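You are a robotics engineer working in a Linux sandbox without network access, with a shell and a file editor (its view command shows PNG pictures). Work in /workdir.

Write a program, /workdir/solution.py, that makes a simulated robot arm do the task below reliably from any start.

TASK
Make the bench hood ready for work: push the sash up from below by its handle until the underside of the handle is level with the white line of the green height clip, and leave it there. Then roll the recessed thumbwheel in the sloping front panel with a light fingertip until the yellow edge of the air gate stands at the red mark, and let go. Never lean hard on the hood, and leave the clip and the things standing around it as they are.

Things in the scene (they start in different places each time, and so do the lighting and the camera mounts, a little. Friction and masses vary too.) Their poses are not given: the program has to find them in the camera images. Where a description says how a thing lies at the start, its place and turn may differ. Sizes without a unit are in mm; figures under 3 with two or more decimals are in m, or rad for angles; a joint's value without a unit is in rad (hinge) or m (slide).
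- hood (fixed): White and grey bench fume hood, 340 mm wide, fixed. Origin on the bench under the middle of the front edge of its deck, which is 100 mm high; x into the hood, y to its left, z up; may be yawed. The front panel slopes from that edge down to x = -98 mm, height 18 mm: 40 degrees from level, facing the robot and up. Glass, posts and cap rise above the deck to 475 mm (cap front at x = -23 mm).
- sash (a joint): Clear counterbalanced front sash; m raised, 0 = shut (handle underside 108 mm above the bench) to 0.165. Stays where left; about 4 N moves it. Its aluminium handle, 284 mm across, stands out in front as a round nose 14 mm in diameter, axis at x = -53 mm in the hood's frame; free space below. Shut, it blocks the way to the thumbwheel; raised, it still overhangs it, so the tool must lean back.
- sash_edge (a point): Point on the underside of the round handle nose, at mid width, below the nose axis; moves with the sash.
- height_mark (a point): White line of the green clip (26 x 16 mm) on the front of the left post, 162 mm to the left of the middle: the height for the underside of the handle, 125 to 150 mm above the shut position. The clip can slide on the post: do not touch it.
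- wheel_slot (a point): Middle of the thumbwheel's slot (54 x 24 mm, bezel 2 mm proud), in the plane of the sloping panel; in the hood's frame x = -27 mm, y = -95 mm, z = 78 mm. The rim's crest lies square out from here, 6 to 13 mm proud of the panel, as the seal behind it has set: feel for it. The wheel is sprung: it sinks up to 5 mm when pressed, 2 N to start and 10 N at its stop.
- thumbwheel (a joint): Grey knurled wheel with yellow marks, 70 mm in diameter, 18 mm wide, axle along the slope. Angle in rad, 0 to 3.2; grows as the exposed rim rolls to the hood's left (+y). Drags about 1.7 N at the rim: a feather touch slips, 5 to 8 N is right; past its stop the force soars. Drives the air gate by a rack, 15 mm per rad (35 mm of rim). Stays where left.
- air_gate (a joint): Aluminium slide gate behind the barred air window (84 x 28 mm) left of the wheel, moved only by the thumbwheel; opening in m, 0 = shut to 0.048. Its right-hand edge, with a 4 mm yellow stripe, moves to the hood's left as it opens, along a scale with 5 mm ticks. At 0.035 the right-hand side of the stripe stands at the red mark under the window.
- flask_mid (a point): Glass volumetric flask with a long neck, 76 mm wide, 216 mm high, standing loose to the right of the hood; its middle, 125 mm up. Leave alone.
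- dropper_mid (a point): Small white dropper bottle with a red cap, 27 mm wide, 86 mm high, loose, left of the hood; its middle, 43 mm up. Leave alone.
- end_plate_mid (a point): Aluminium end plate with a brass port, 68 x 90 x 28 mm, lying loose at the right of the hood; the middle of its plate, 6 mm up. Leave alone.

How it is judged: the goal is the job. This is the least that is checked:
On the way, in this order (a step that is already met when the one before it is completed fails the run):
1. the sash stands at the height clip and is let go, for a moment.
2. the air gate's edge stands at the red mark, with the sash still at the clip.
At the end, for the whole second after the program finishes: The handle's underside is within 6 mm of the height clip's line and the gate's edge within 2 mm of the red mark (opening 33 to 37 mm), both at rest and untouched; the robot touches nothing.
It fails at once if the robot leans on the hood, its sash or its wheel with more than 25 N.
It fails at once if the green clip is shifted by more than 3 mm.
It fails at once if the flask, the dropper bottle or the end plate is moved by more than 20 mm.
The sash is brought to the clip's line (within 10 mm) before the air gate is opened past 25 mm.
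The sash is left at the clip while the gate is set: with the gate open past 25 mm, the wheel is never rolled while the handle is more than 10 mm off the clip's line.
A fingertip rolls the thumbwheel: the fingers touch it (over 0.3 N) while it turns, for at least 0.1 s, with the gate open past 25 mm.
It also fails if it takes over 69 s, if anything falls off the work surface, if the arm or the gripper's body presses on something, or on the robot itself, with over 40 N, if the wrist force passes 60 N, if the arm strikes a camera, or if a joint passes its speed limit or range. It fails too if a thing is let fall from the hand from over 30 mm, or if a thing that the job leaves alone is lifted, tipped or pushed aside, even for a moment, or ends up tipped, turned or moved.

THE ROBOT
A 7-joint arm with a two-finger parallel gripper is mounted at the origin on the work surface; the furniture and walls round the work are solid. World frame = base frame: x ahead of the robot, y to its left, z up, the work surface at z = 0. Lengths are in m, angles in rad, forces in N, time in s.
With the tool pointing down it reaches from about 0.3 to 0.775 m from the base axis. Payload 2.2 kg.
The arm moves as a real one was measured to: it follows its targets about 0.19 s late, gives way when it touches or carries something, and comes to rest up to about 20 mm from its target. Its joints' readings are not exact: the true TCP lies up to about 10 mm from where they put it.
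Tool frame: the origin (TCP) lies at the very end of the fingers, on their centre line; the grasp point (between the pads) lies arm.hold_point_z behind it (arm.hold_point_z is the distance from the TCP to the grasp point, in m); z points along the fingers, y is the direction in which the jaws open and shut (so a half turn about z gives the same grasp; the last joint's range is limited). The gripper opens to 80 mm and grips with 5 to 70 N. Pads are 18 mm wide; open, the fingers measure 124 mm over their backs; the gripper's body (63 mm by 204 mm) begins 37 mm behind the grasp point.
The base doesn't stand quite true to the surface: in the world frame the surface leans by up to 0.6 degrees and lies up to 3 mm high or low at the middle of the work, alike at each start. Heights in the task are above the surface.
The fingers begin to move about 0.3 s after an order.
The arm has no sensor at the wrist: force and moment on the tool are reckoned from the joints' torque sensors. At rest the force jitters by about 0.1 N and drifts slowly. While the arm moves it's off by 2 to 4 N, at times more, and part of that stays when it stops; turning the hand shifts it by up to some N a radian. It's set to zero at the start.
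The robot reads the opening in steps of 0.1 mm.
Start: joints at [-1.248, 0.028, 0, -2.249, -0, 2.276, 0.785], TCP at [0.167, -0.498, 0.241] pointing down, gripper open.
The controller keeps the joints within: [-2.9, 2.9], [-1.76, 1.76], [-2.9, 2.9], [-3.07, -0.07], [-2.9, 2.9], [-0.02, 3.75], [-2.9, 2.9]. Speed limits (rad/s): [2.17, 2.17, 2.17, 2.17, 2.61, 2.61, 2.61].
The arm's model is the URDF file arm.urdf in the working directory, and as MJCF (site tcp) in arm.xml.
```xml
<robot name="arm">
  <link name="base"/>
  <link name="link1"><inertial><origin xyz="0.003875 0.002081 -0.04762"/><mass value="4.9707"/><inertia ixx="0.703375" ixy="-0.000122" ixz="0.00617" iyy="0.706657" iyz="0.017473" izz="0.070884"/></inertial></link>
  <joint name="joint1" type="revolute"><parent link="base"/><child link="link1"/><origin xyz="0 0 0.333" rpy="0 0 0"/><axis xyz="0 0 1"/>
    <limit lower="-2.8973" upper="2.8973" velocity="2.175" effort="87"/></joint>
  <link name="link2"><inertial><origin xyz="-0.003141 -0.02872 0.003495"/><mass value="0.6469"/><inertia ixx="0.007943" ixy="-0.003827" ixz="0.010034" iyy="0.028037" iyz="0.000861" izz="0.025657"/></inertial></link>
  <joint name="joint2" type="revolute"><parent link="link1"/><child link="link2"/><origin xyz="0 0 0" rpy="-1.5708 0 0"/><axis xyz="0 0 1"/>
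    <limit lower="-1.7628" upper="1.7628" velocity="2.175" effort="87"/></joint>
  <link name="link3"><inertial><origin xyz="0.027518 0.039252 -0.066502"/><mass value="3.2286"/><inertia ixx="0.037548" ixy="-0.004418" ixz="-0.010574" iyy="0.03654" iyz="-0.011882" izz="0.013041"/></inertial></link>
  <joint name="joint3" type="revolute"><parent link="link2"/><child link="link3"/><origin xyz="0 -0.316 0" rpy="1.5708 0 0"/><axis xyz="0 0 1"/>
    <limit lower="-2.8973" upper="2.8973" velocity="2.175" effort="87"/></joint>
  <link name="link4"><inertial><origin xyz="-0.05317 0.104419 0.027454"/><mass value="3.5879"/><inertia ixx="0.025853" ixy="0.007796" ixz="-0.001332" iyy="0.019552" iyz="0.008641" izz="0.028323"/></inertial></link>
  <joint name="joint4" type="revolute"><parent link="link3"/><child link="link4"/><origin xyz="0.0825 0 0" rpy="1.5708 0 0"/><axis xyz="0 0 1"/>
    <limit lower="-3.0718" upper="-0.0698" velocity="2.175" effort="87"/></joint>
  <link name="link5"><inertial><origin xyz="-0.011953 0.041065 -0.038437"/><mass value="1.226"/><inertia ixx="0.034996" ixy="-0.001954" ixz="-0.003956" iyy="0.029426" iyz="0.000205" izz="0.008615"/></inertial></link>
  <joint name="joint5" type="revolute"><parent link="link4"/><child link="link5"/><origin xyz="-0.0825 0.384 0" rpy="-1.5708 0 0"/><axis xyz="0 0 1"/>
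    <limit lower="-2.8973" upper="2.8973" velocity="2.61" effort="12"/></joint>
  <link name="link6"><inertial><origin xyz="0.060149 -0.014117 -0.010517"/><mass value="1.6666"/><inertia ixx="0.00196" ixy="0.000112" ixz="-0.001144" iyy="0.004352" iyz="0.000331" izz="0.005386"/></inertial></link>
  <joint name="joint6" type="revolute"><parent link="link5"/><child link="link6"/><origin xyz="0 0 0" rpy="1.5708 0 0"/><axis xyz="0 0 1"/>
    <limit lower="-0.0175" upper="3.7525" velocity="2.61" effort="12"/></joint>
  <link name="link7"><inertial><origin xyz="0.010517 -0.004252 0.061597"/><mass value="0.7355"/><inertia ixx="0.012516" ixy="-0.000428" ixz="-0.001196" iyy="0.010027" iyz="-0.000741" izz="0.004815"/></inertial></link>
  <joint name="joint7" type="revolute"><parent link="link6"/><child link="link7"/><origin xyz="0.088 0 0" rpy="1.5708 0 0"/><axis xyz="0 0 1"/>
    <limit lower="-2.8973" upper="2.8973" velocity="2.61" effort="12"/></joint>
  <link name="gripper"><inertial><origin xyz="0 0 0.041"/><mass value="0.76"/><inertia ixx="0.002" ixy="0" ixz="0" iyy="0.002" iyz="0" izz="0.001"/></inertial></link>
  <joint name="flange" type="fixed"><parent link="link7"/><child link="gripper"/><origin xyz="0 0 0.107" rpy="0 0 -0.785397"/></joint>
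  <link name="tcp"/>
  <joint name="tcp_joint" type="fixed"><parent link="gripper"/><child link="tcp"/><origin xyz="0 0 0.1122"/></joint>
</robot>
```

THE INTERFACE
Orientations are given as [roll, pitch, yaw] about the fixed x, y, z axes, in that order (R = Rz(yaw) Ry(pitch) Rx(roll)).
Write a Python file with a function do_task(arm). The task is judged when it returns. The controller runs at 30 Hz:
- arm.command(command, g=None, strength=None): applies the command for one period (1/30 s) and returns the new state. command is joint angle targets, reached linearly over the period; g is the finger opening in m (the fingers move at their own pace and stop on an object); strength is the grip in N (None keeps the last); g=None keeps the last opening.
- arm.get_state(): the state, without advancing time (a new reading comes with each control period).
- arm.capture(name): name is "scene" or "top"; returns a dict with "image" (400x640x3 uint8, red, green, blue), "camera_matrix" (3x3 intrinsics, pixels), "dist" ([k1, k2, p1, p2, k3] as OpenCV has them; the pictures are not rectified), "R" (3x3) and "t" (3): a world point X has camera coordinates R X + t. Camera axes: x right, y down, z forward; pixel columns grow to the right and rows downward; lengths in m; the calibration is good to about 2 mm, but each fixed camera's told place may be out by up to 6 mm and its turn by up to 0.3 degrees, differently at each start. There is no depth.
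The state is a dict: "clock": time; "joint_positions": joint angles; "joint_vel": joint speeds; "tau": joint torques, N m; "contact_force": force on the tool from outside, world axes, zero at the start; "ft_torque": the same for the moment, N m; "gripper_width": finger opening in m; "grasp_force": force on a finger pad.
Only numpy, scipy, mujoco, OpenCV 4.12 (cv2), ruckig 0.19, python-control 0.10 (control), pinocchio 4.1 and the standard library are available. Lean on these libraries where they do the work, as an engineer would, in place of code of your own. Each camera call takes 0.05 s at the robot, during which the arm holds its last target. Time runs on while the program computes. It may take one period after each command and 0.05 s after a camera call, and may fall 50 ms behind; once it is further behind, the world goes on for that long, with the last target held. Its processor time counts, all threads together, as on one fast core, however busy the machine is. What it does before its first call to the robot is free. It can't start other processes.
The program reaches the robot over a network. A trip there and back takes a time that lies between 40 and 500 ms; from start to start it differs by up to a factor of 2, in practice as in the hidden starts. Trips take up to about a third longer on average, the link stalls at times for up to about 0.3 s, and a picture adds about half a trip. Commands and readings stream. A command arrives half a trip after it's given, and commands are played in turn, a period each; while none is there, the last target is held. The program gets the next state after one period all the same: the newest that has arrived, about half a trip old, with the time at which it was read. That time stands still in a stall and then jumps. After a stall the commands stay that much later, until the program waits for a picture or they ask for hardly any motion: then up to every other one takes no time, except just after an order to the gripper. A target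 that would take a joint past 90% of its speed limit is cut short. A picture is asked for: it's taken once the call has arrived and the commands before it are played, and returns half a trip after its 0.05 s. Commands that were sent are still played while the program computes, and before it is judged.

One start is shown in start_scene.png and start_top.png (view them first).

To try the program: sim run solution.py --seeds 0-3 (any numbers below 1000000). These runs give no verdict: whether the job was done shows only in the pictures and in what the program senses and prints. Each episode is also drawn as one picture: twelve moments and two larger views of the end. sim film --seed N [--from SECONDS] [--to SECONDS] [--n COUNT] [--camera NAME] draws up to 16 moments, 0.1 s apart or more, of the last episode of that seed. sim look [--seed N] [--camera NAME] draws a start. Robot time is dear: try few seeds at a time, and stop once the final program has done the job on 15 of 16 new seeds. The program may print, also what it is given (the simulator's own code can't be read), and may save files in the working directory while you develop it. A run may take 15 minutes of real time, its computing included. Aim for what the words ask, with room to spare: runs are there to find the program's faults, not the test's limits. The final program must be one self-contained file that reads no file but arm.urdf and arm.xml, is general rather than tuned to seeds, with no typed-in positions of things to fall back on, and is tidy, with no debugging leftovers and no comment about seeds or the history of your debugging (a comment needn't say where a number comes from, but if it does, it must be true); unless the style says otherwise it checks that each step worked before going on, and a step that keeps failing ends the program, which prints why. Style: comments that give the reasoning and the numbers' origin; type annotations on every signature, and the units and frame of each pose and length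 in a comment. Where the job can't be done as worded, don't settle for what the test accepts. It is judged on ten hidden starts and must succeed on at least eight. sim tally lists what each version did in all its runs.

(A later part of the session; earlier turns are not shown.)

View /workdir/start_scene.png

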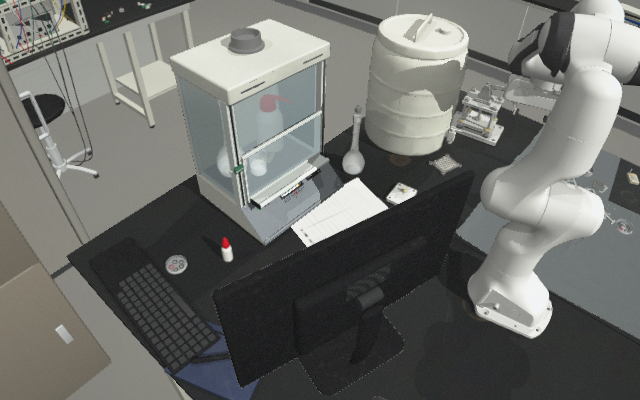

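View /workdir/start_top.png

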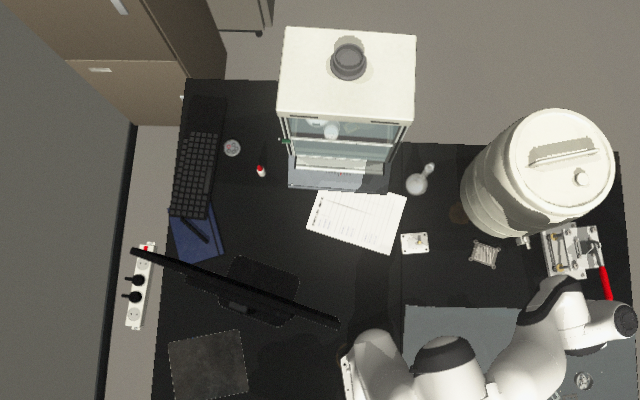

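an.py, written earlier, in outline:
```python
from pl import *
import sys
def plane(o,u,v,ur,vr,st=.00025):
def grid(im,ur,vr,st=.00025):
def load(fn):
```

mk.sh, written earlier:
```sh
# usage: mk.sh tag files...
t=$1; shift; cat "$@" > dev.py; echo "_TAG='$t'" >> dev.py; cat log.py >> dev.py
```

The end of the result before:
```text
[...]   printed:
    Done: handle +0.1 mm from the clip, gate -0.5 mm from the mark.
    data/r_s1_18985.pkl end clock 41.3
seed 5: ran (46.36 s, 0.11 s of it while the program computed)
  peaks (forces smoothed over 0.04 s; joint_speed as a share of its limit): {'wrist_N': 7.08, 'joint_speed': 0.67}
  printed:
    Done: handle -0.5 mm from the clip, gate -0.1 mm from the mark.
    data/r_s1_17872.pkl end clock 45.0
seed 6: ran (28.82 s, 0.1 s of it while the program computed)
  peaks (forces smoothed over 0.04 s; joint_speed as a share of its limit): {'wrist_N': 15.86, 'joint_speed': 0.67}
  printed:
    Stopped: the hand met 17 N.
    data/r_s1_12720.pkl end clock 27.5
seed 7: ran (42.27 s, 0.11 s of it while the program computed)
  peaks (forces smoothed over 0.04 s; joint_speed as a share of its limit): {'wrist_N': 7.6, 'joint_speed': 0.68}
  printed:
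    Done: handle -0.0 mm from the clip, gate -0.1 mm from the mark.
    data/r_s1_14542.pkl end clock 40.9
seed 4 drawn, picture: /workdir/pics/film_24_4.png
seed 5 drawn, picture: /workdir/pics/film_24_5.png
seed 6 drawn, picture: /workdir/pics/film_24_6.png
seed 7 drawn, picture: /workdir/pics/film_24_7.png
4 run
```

```bash
cd /workdir; python an.py data/r_s1_12720.pkl 5
```

View /workdir/pics/a.png

View /workdir/pics/b.png

View /workdir/pics/film_24_6.png

```text
Traceback (most recent call last):
  File "/workdir/an.py", line 31, in <module>
    cv2.imwrite('pics/b.png',np.hstack([np.vstack(I[n]) for n in I]))
                             ~~~~~~~~~^^^^^^^^^^^^^^^^^^^^^^^^^^^^^^
ValueError: all the input array dimensions except for the concatenation axis must match exactly, but along dimension 0, the array at index 0 has size 1506 and the array at index 1 has size 753
```

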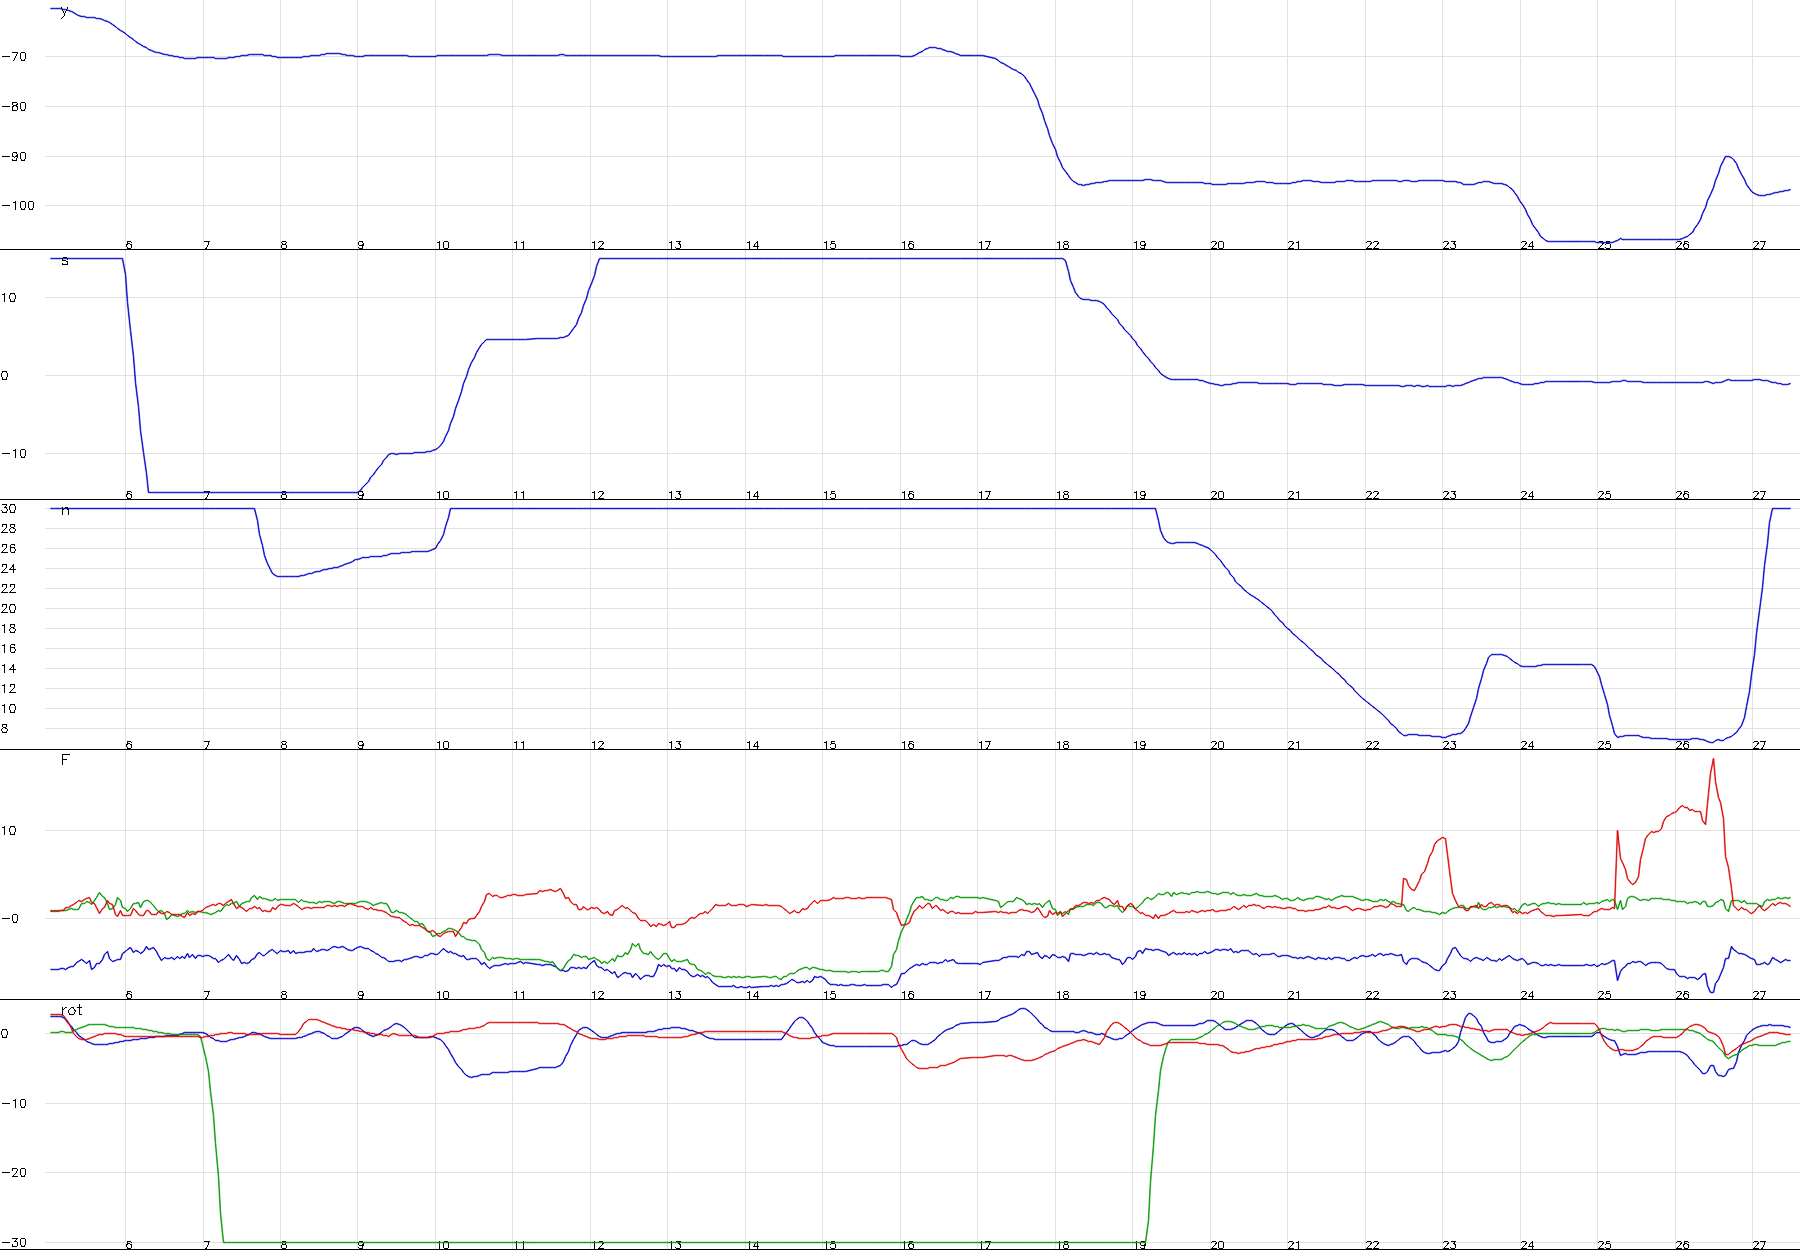

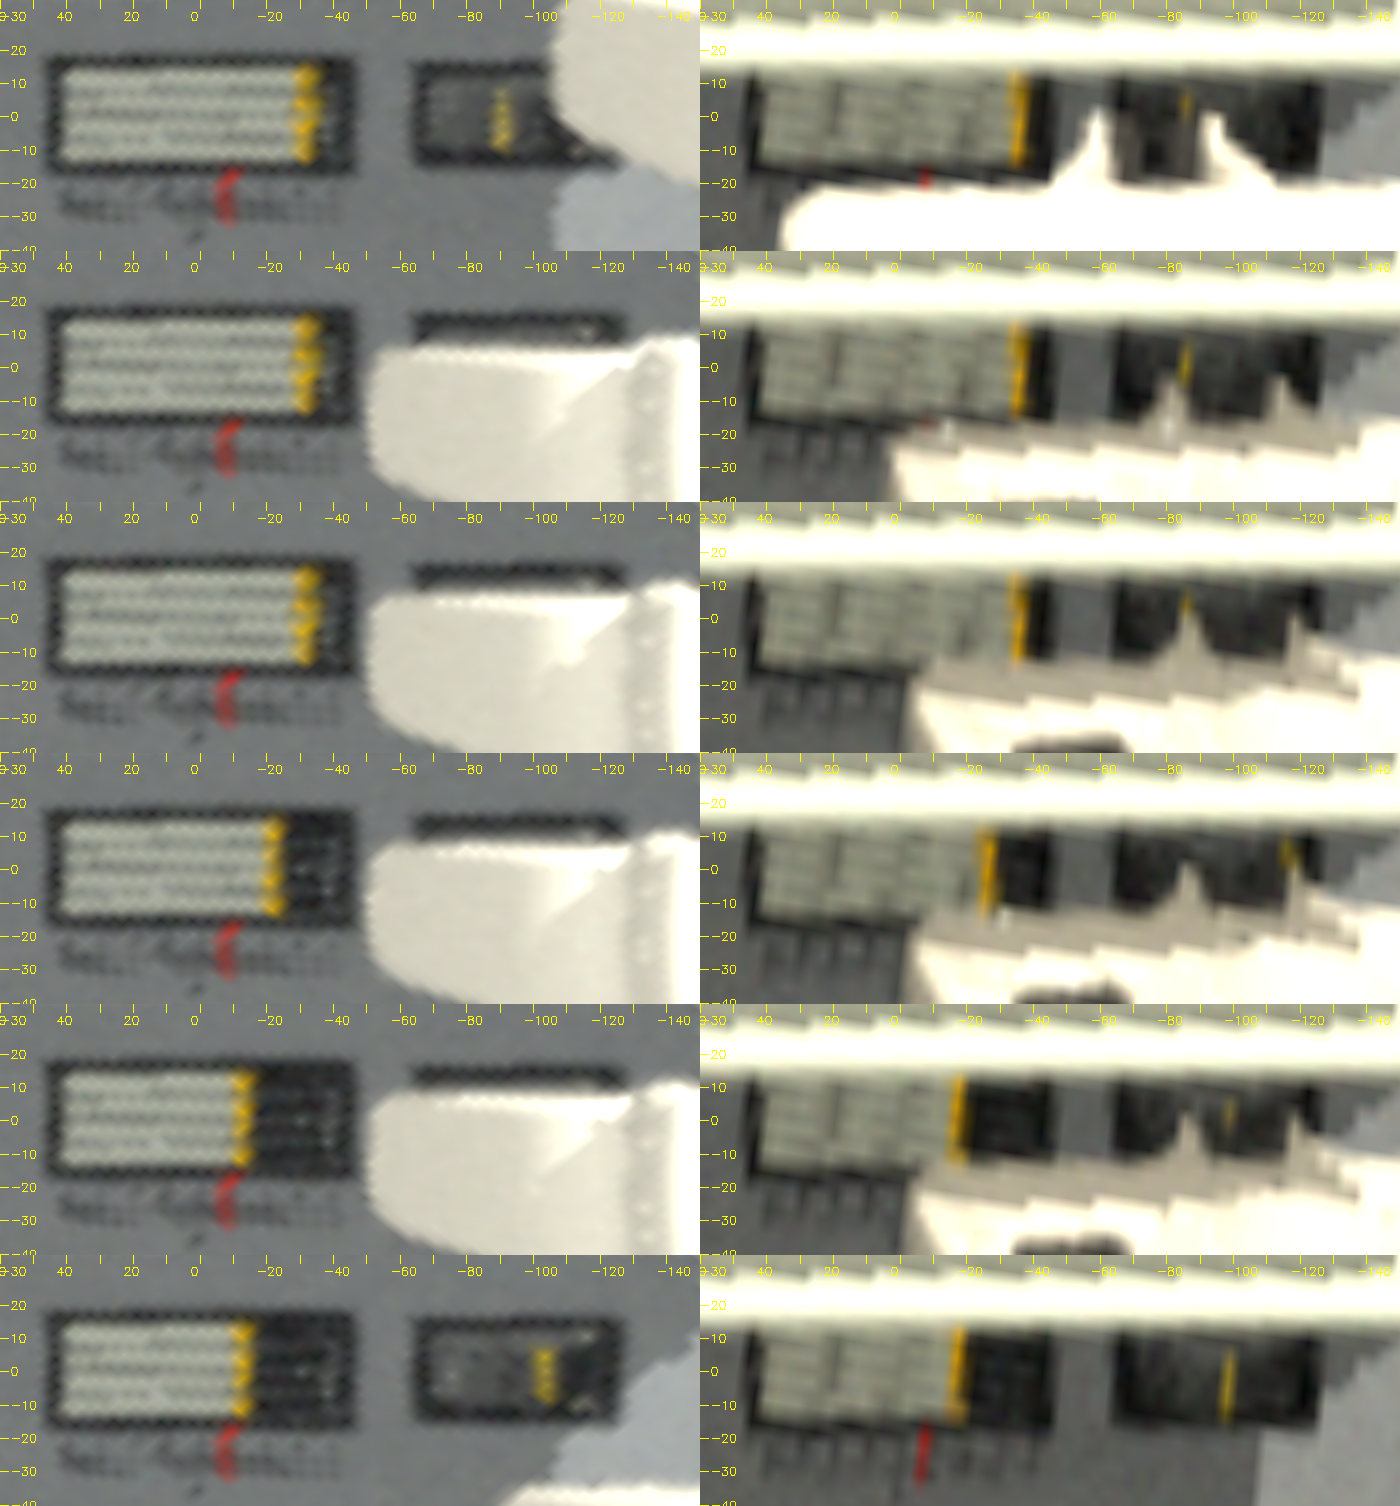

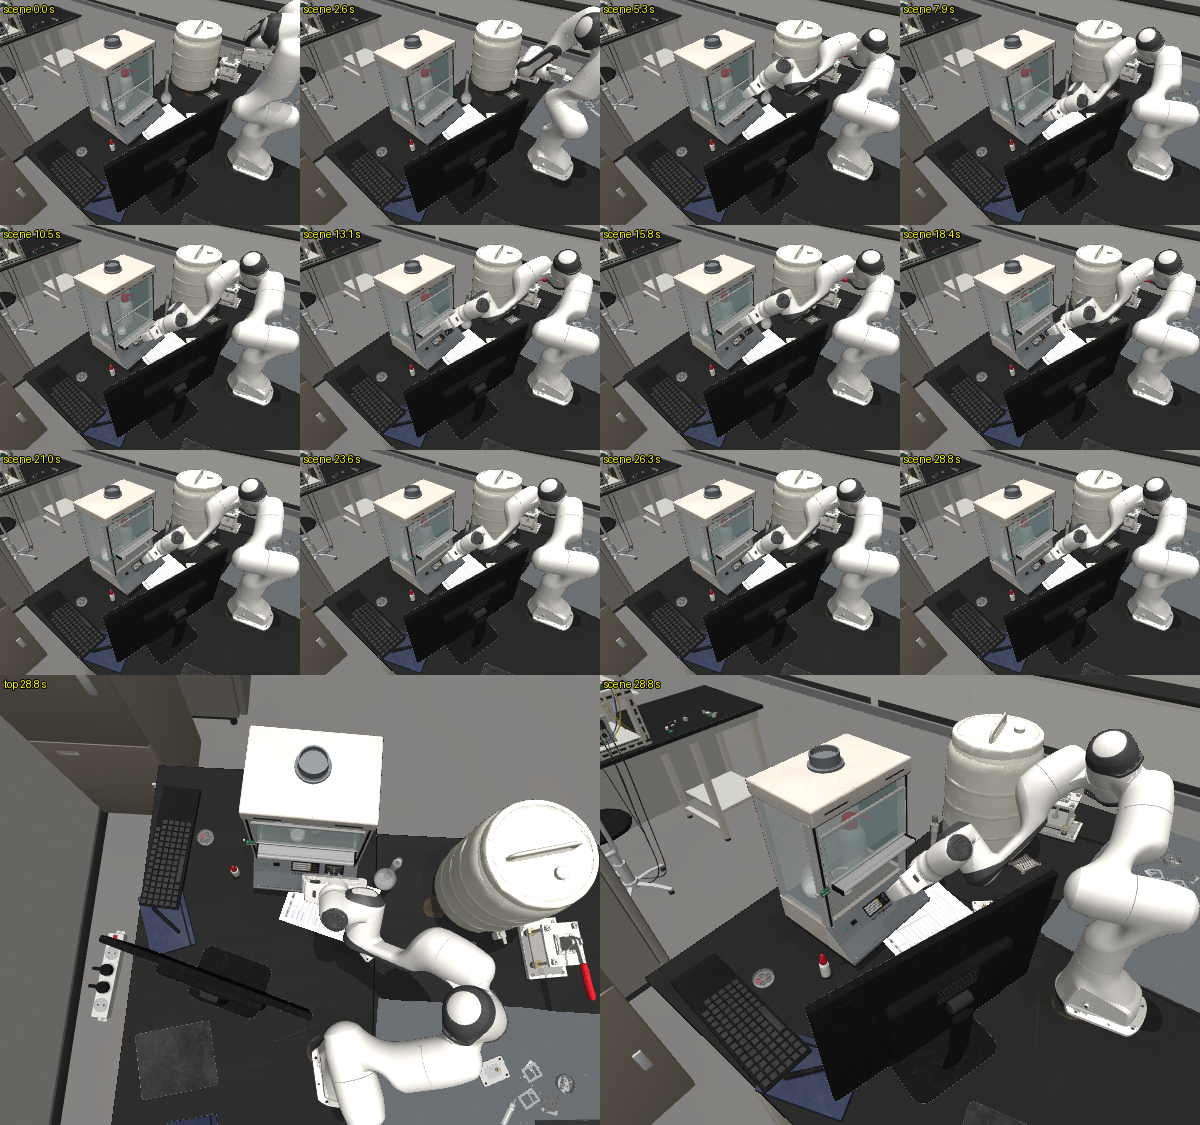

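```bash
cd /workdir; sed -i "s/np.hstack(\[np.vstack(I\[n\]) for n in I\])/np.hstack([np.vstack(I[n][-min(map(len,I.values())):]) for n in I])/" an.py; python an.py data/r_s1_12720.pkl 5; cat > mo.py <<'E'
from an import *
import glob
np.set_printoptions(suppress=True,precision=2)
L,P,T=load('data/r_s1_12720.pkl'); t,p,F,Q=traces(L,T); M=np.array([l[1]['ft_torque'] for l in L])@T.rotation@B
for a,b in((22.3,22.95),(24.9,26.1),(24.9,26.5)):
    i,j=np.searchsorted(t,[a,b]); dF=F[j]-F[i-3:i].mean(0); dM=M[j]-M[i-3:i].mean(0); print(dF,dM,np.cross(dF,dM)/(dF@dF)*1e3)
print(np.array([l[1]['gripper_width'] for l in L])[[200,650,760]], [l[1]['grasp_force'] for l in L[650:760:20]],Q[-40],T.translation)
print([(n,round(handle_height(v)*1e3,1)) for n,i,v in P if n=='scene'] if 0 else '')
rows=[]
for f in sorted(glob.glob('data/r_s1*')):
    L,P,T=load(f); t,p,F,Q=traces(L,T); tt=np.linspace(19,42,700)
    rows.append((f,np.c_[np.interp(tt,t,np.clip(p[:,2],0,20)),np.interp(tt,t,F[:,0]),np.interp(tt,t,F[:,2]-np.interp(20.5,t,F[:,2])),np.interp(tt,t,np.clip(p[:,1],-10,10))]))
plot('pics/a.png',tt,rows,Hh=330)
E
python mo.py
```

View /workdir/pics/a.png

View /workdir/pics/b.png

```text
[-1.76 -1.57  7.54] [ 0.28 -0.47  0.12] [53.54 36.85 20.19]
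[-1.22  0.25 12.21] [-0.11 -0.14  0.05] [11.11 -8.8   1.3 ]
[-2.08  0.15 15.17] [-0.08 -0.43 -0.  ] [27.94 -4.87  3.88]
[0.01 0.01 0.01] [1.6226212098263204, 0.0, 0.0, 0.0, 3.1995565071702003, 5.497288517653942] [-1.17  1.01  1.14 -2.26 -2.27  2.46 -0.75] [0.62 0.15 0.  ]
```

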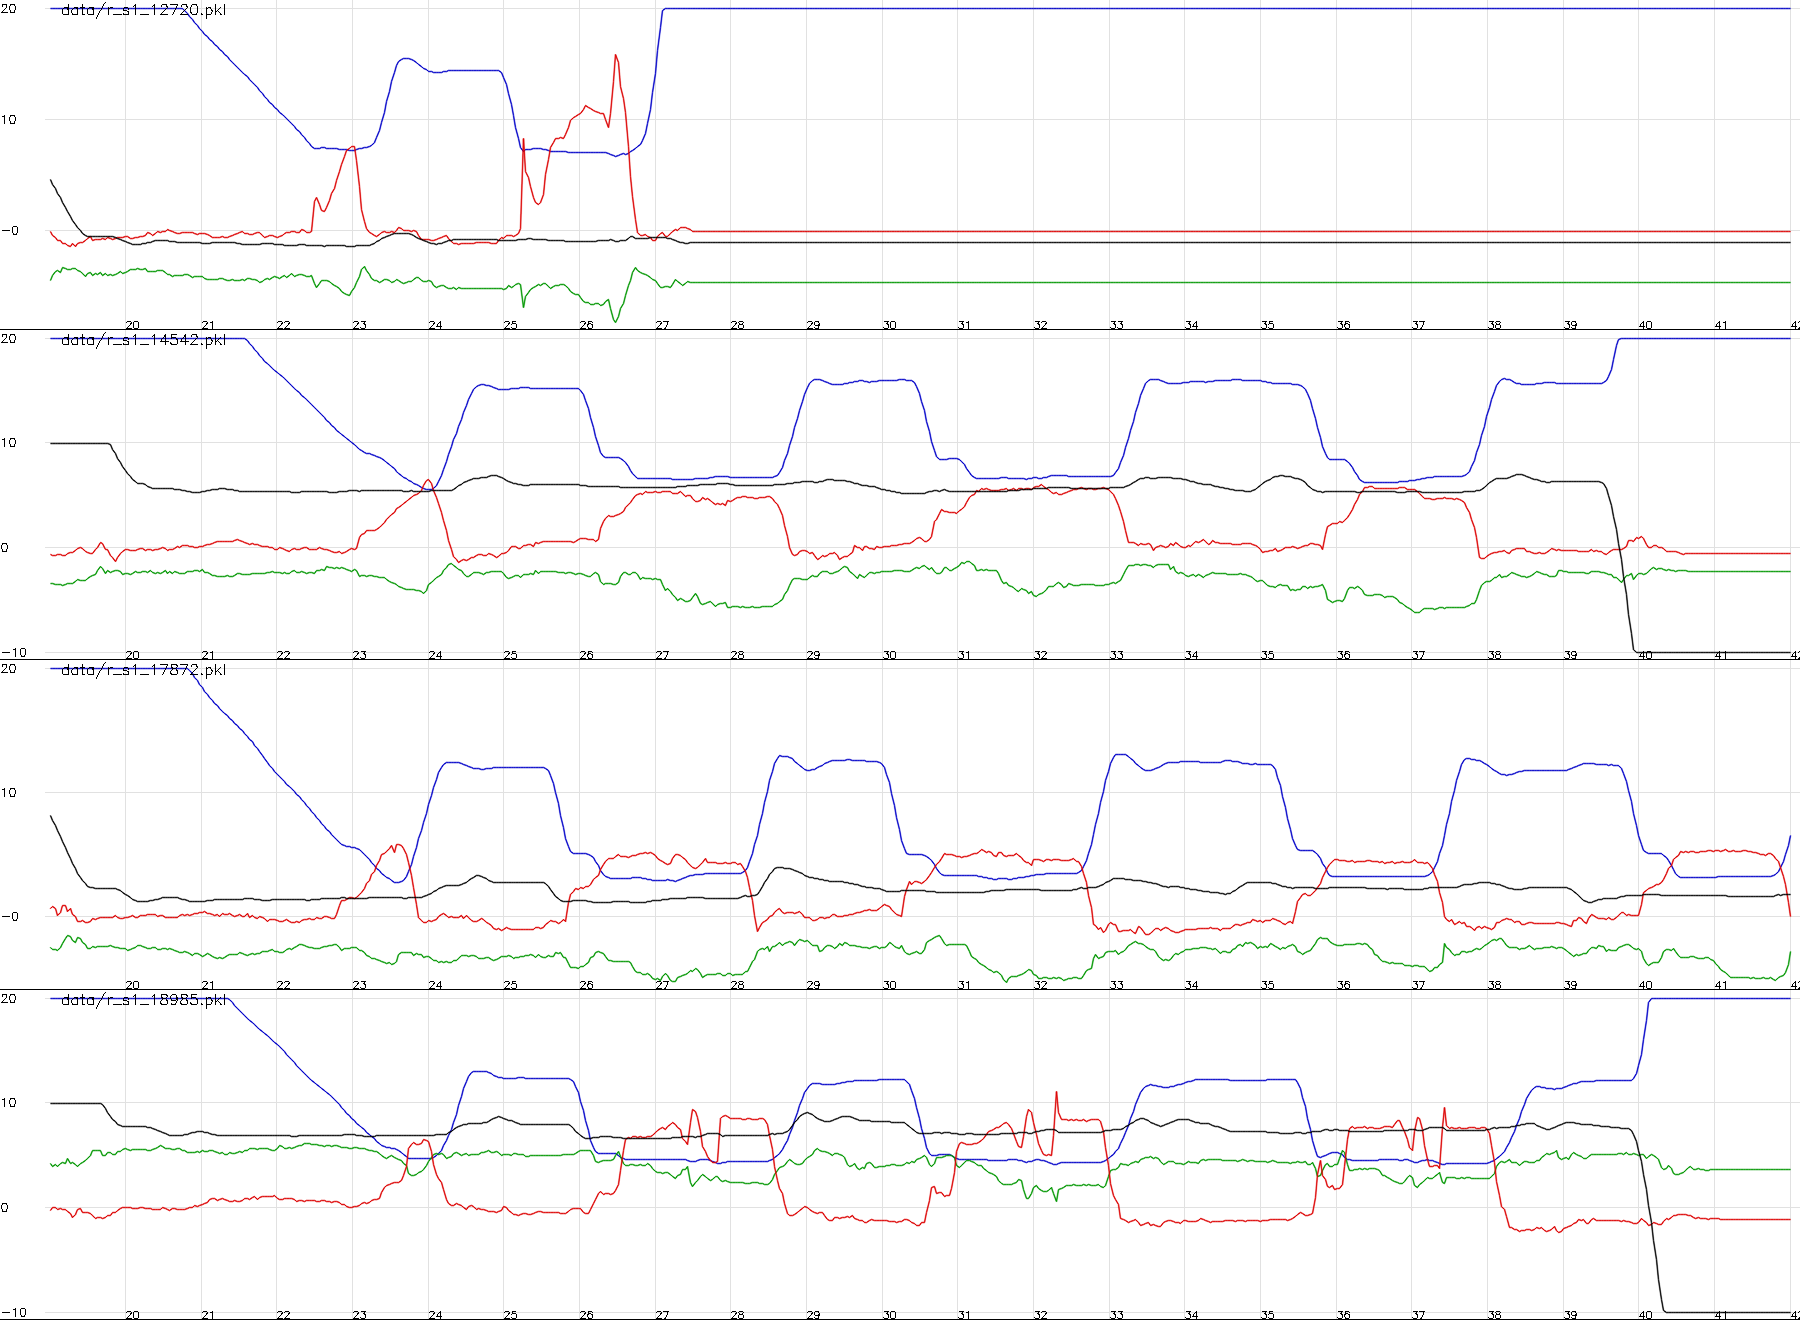

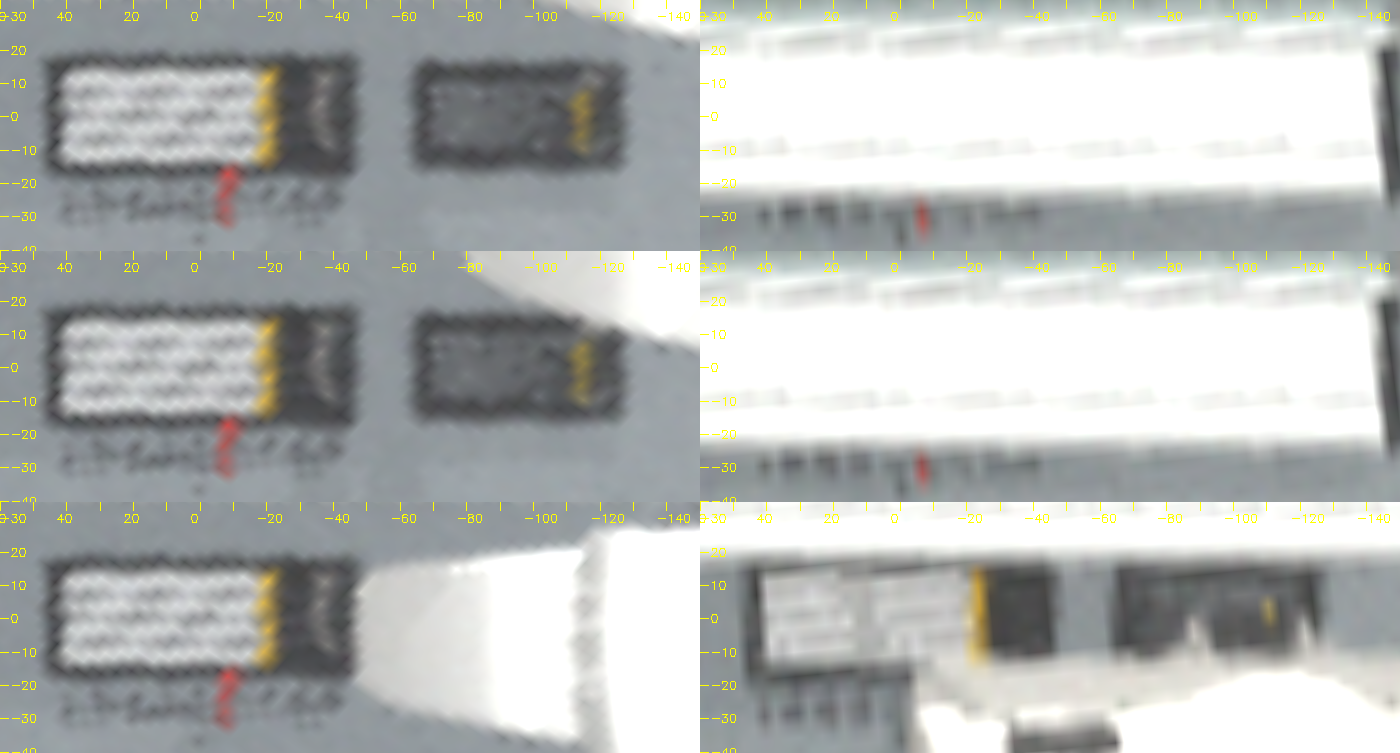

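```bash
cd /workdir; cat > mo.py <<'E'
from an import *
import glob
rows=[]
for f in sorted(glob.glob('data/r_[sx][12]*'))[:]:
    if 'x1' in f: continue
    L,P,T=load(f); t,p,F,Q=traces(L,T); gf=np.array([l[1]['grasp_force'] for l in L]); w=np.array([l[1]['gripper_width'] for l in L])*1e3
    M=np.array([l[1]['ft_torque'] for l in L])@T.rotation@B
    t0=t[(p[:,2]<11)&(abs(p[:,1])<12)][0]-.3; tt=np.linspace(0,7,400); I=lambda x:np.interp(tt+t0,t,x); Z=lambda x:I(x)-I(x)[:10].mean()
    print(f,w[200:].min(),w[200:].max())
    rows.append((f,np.c_[I(np.clip(p[:,2],0,14)),Z(F[:,0]),Z(F[:,2]),I(gf),I(p[:,0]+95)/3,Z(M[:,1])*20]))
plot('pics/a.png',tt,rows,Hh=270)
E
python mo.py; sim film --seed 6 --from 24.5 --to 28.7 --n 2 --camera top
```

View /workdir/pics/a.png

```text
data/r_s1_12720.pkl 7.991999999999999 7.991999999999999
data/r_s1_14542.pkl 7.991999999999999 7.991999999999999
data/r_s1_17872.pkl 7.991999999999999 7.991999999999999
data/r_s1_18985.pkl 7.991999999999999 7.991999999999999
data/r_x2_15544.pkl 7.991999999999999 7.991999999999999
data/r_x2_16792.pkl 7.991999999999999 7.991999999999999
data/r_x2_17750.pkl 7.991999999999999 7.991999999999999
picture: /workdir/pics/part_0_6.png
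```

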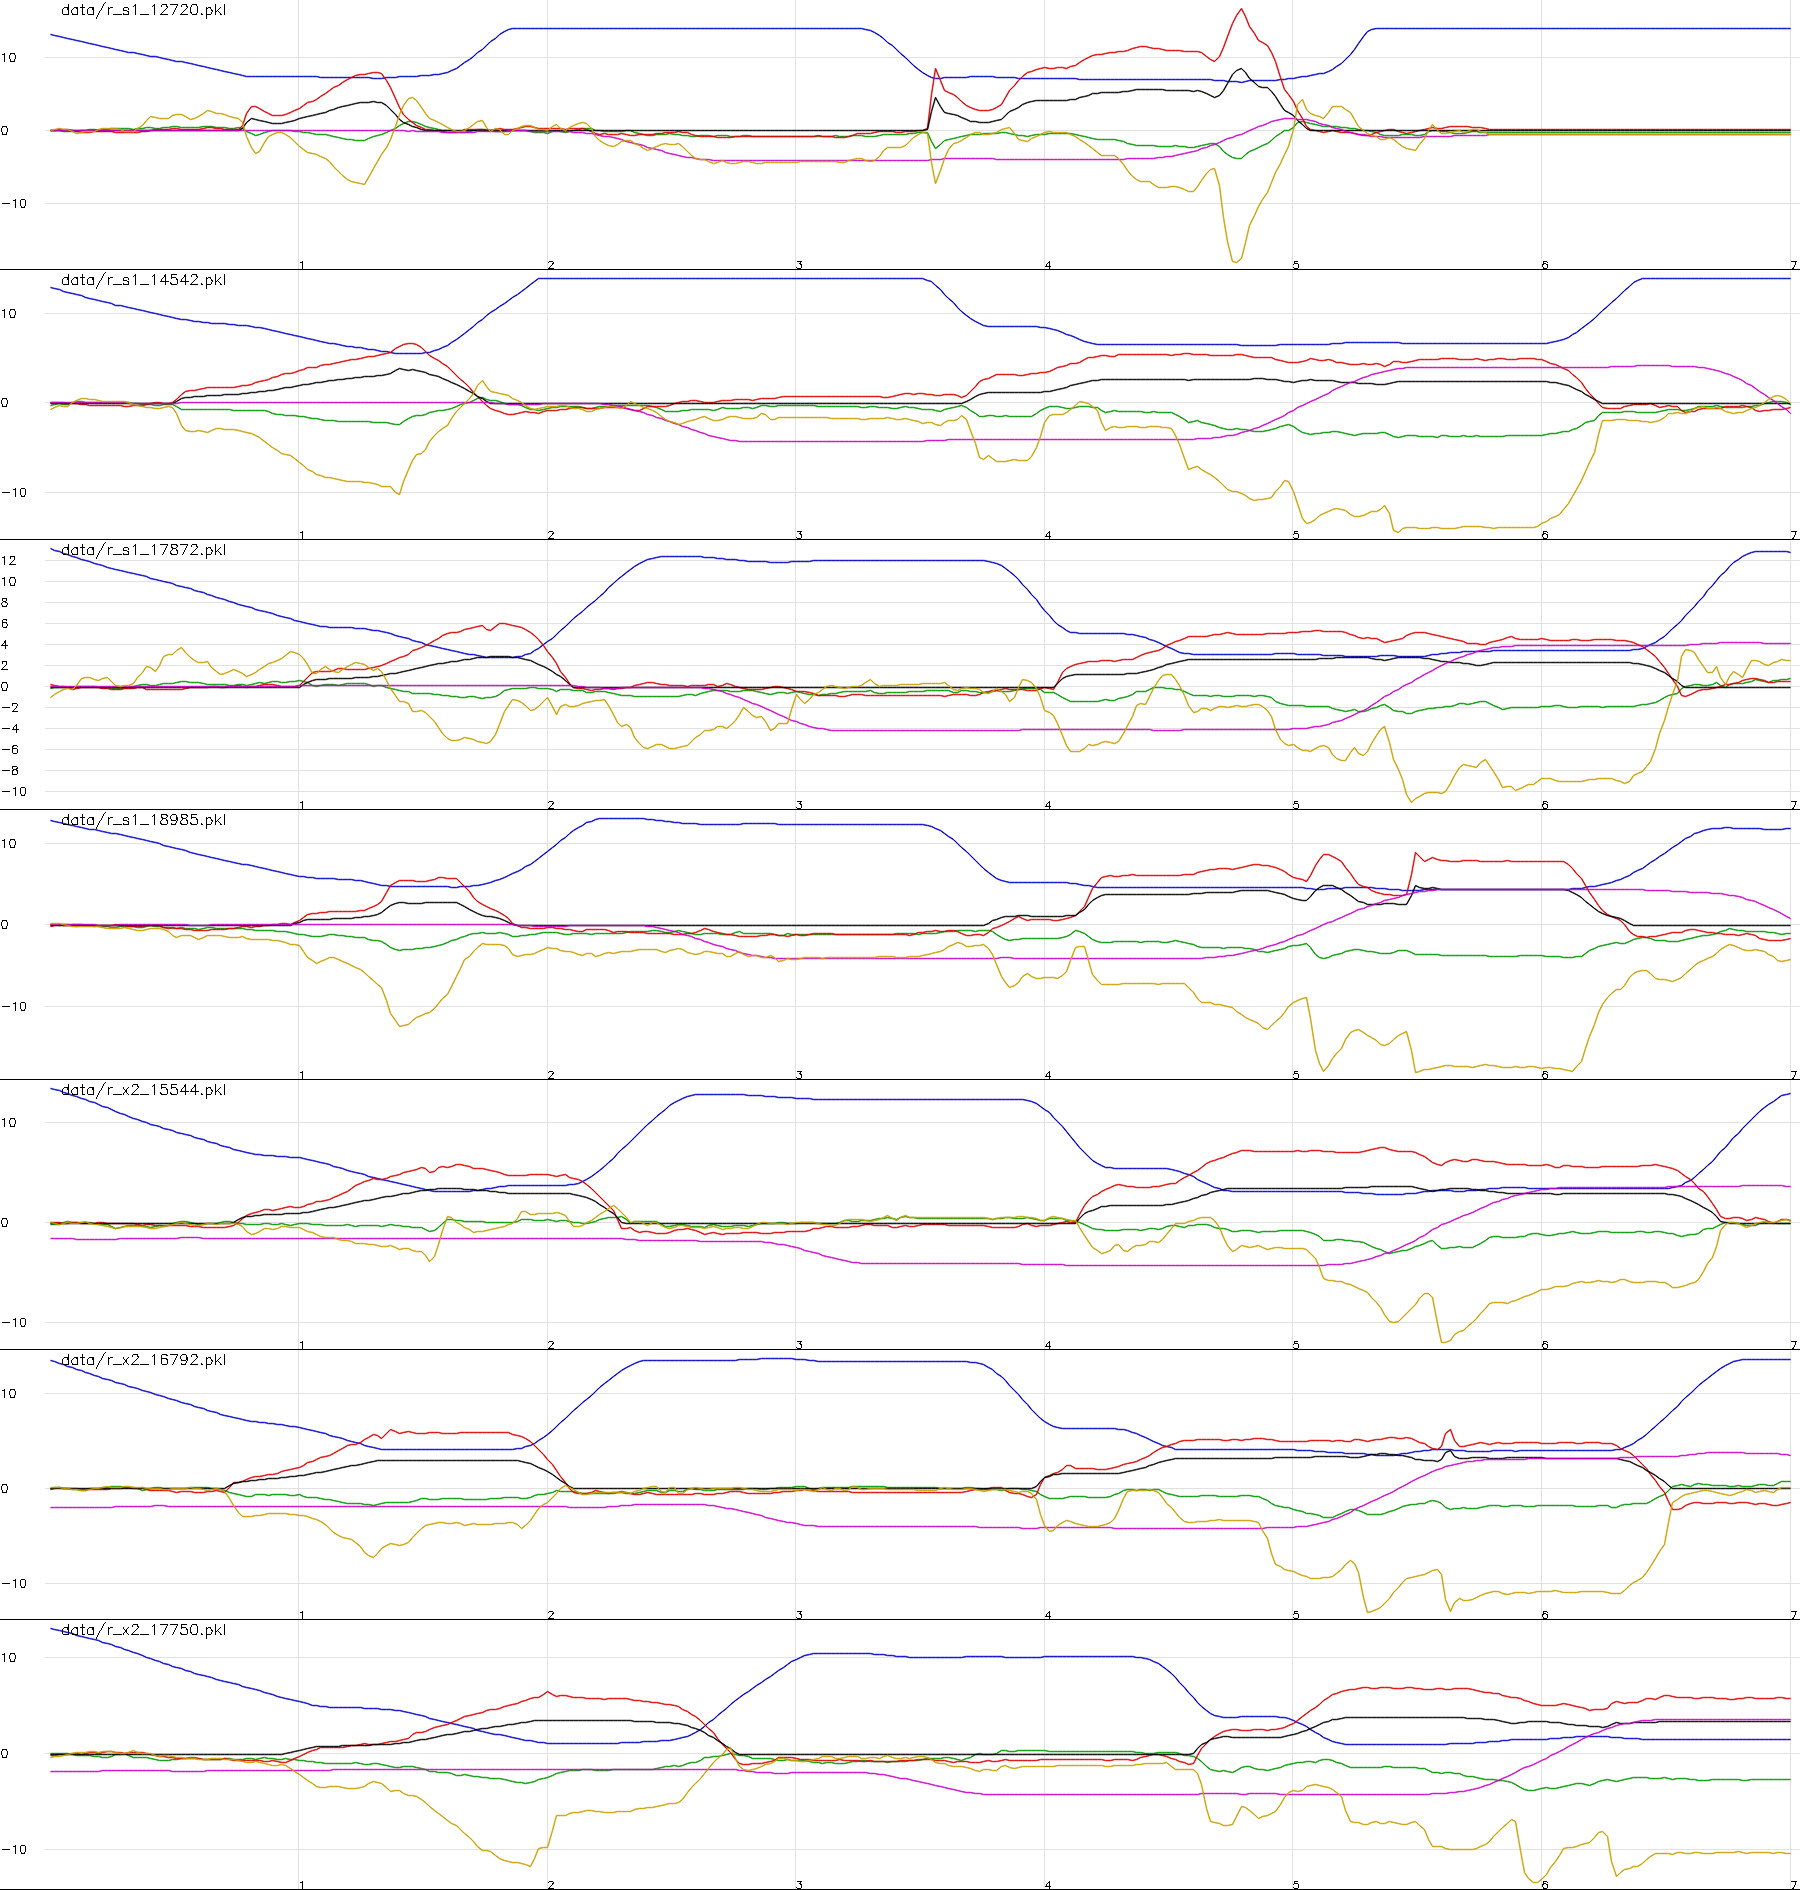

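```bash
cd /workdir; python -c "
import cv2
a=cv2.imread('pics/part_0_6.png');print(a.shape)
b=cv2.imread('pics/film_24_6.png');cv2.imwrite('pics/b.png',np.hstack([cv2.resize(b[845:915,270:380],None,fx=8,fy=8,interpolation=2),cv2.resize(b[870:940,840:950],None,fx=8,fy=8,interpolation=2)])) if (np:=__import__('numpy')) else 0"
```

View /workdir/pics/part_0_6.png

View /workdir/pics/b.png

```text
(450, 1200, 3)
```

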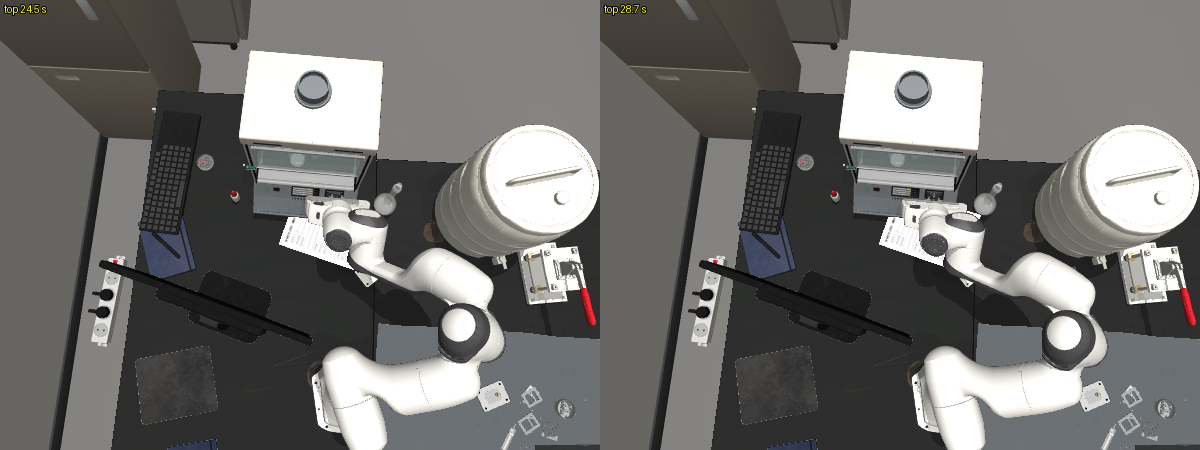

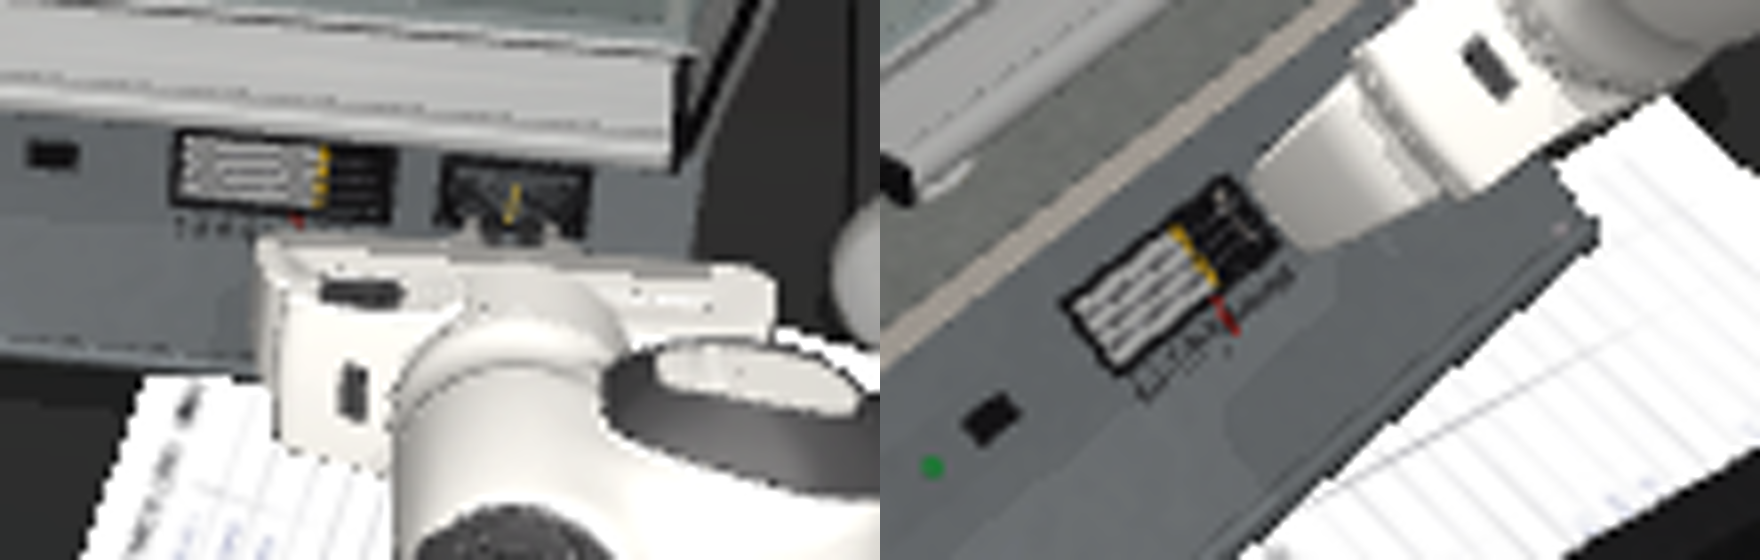

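```bash
cd /workdir; cat > x3.py <<'E'

def set_gate(arm,hand,views):
    global FINGER_GAP
    hand.move(np.array([-75 * MM, WHEEL_Y, 150 * MM]), 1.2)
    hand.move(on_panel(WHEEL_Y,0,.02),1.,lean=SLOPE)
    for y,s,gap in ((-95,0,8),(-95,-6,8),(-95,6,8),(-95,-13,8),(-95,-40,8),(-120,0,8),(-95,0,0),(-105,0,0),(-115,0,0)):
        FINGER_GAP=gap*MM
        hand.move(on_panel(y*MM,s*MM,.015),.8); hand.hold(.2); st=hand.goal; R=[]
        for d in np.arange(0,.022,.005/30):
            hand.step(st-d*OUT_OF_PANEL); f=2*hand.servo.state['grasp_force']; R.append((out_of_panel(hand.position+hand.offset)*1e3,f))
            if f>6: break
        hand.push=-5*OUT_OF_PANEL; hand.stop_at(hand.position); R=np.array(R); k=np.argmax(R[:,1]>0)
        print(y,s,gap,R[max(0,k-1)::3].round(1).tolist())
        hand.move(on_panel(y*MM,s*MM,.015),.6)
E
sh mk.sh x3 solution.py x3.py; sim run dev.py --seeds 6
```

```text
seed 6: ran (58.32 s, 0.1 s of it while the program computed)
  peaks (forces smoothed over 0.04 s; joint_speed as a share of its limit): {'wrist_N': 9.74, 'joint_speed': 0.67}
  printed:
    -95 0 8 [[7.6, 0.0], [7.5, 1.5], [7.4, 3.2], [7.4, 4.6], [7.4, 5.7]]
    -95 -6 8 [[7.7, 0.0], [7.5, 1.7], [7.5, 1.7], [7.4, 3.0], [7.4, 4.0], [7.4, 5.4]]
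    -95 6 8 [[7.6, 0.0], [7.4, 1.7], [7.4, 2.4], [7.3, 3.3], [7.3, 5.2]]
    -95 -13 8 [[7.7, 0.0], [7.4, 2.7], [7.4, 1.9], [7.3, 3.3], [7.2, 5.0], [7.1, 5.5]]
    -95 -40 8 [[-1.2, 0.0], [-1.4, 2.3], [-1.4, 1.8], [-1.4, 3.2], [-1.4, 4.8], [-1.5, 6.5]]
    -120 0 8 [[7.7, 0.0], [7.3, 2.9], [7.3, 3.3], [7.2, 4.2], [7.1, 5.3]]
    -95 0 0 [[7.7, 0.0], [7.4, 2.1], [7.4, 2.4], [7.4, 2.8], [7.3, 4.4], [7.3, 5.2], [7.3, 6.3]]
    -105 0 0 [[7.7, 0.0], [7.4, 2.0], [7.4, 1.9], [7.4, 2.1], [7.4, 3.5], [7.3, 4.4], [7.3, 5.8]]
    -115 0 0 [[7.7, 0.0], [7.4, 2.9], [7.4, 2.5], [7.4, 2.5], [7.3, 3.6], [7.3, 4.6], [7.2, 6.1]]
    Stopped: handle -0.5 mm from the clip, gate -18.2 mm from the mark.
    data/r_x3_12720.pkl end clock 57.0
seed 6 drawn, picture: /workdir/pics/film_25_6.png
1 run
```

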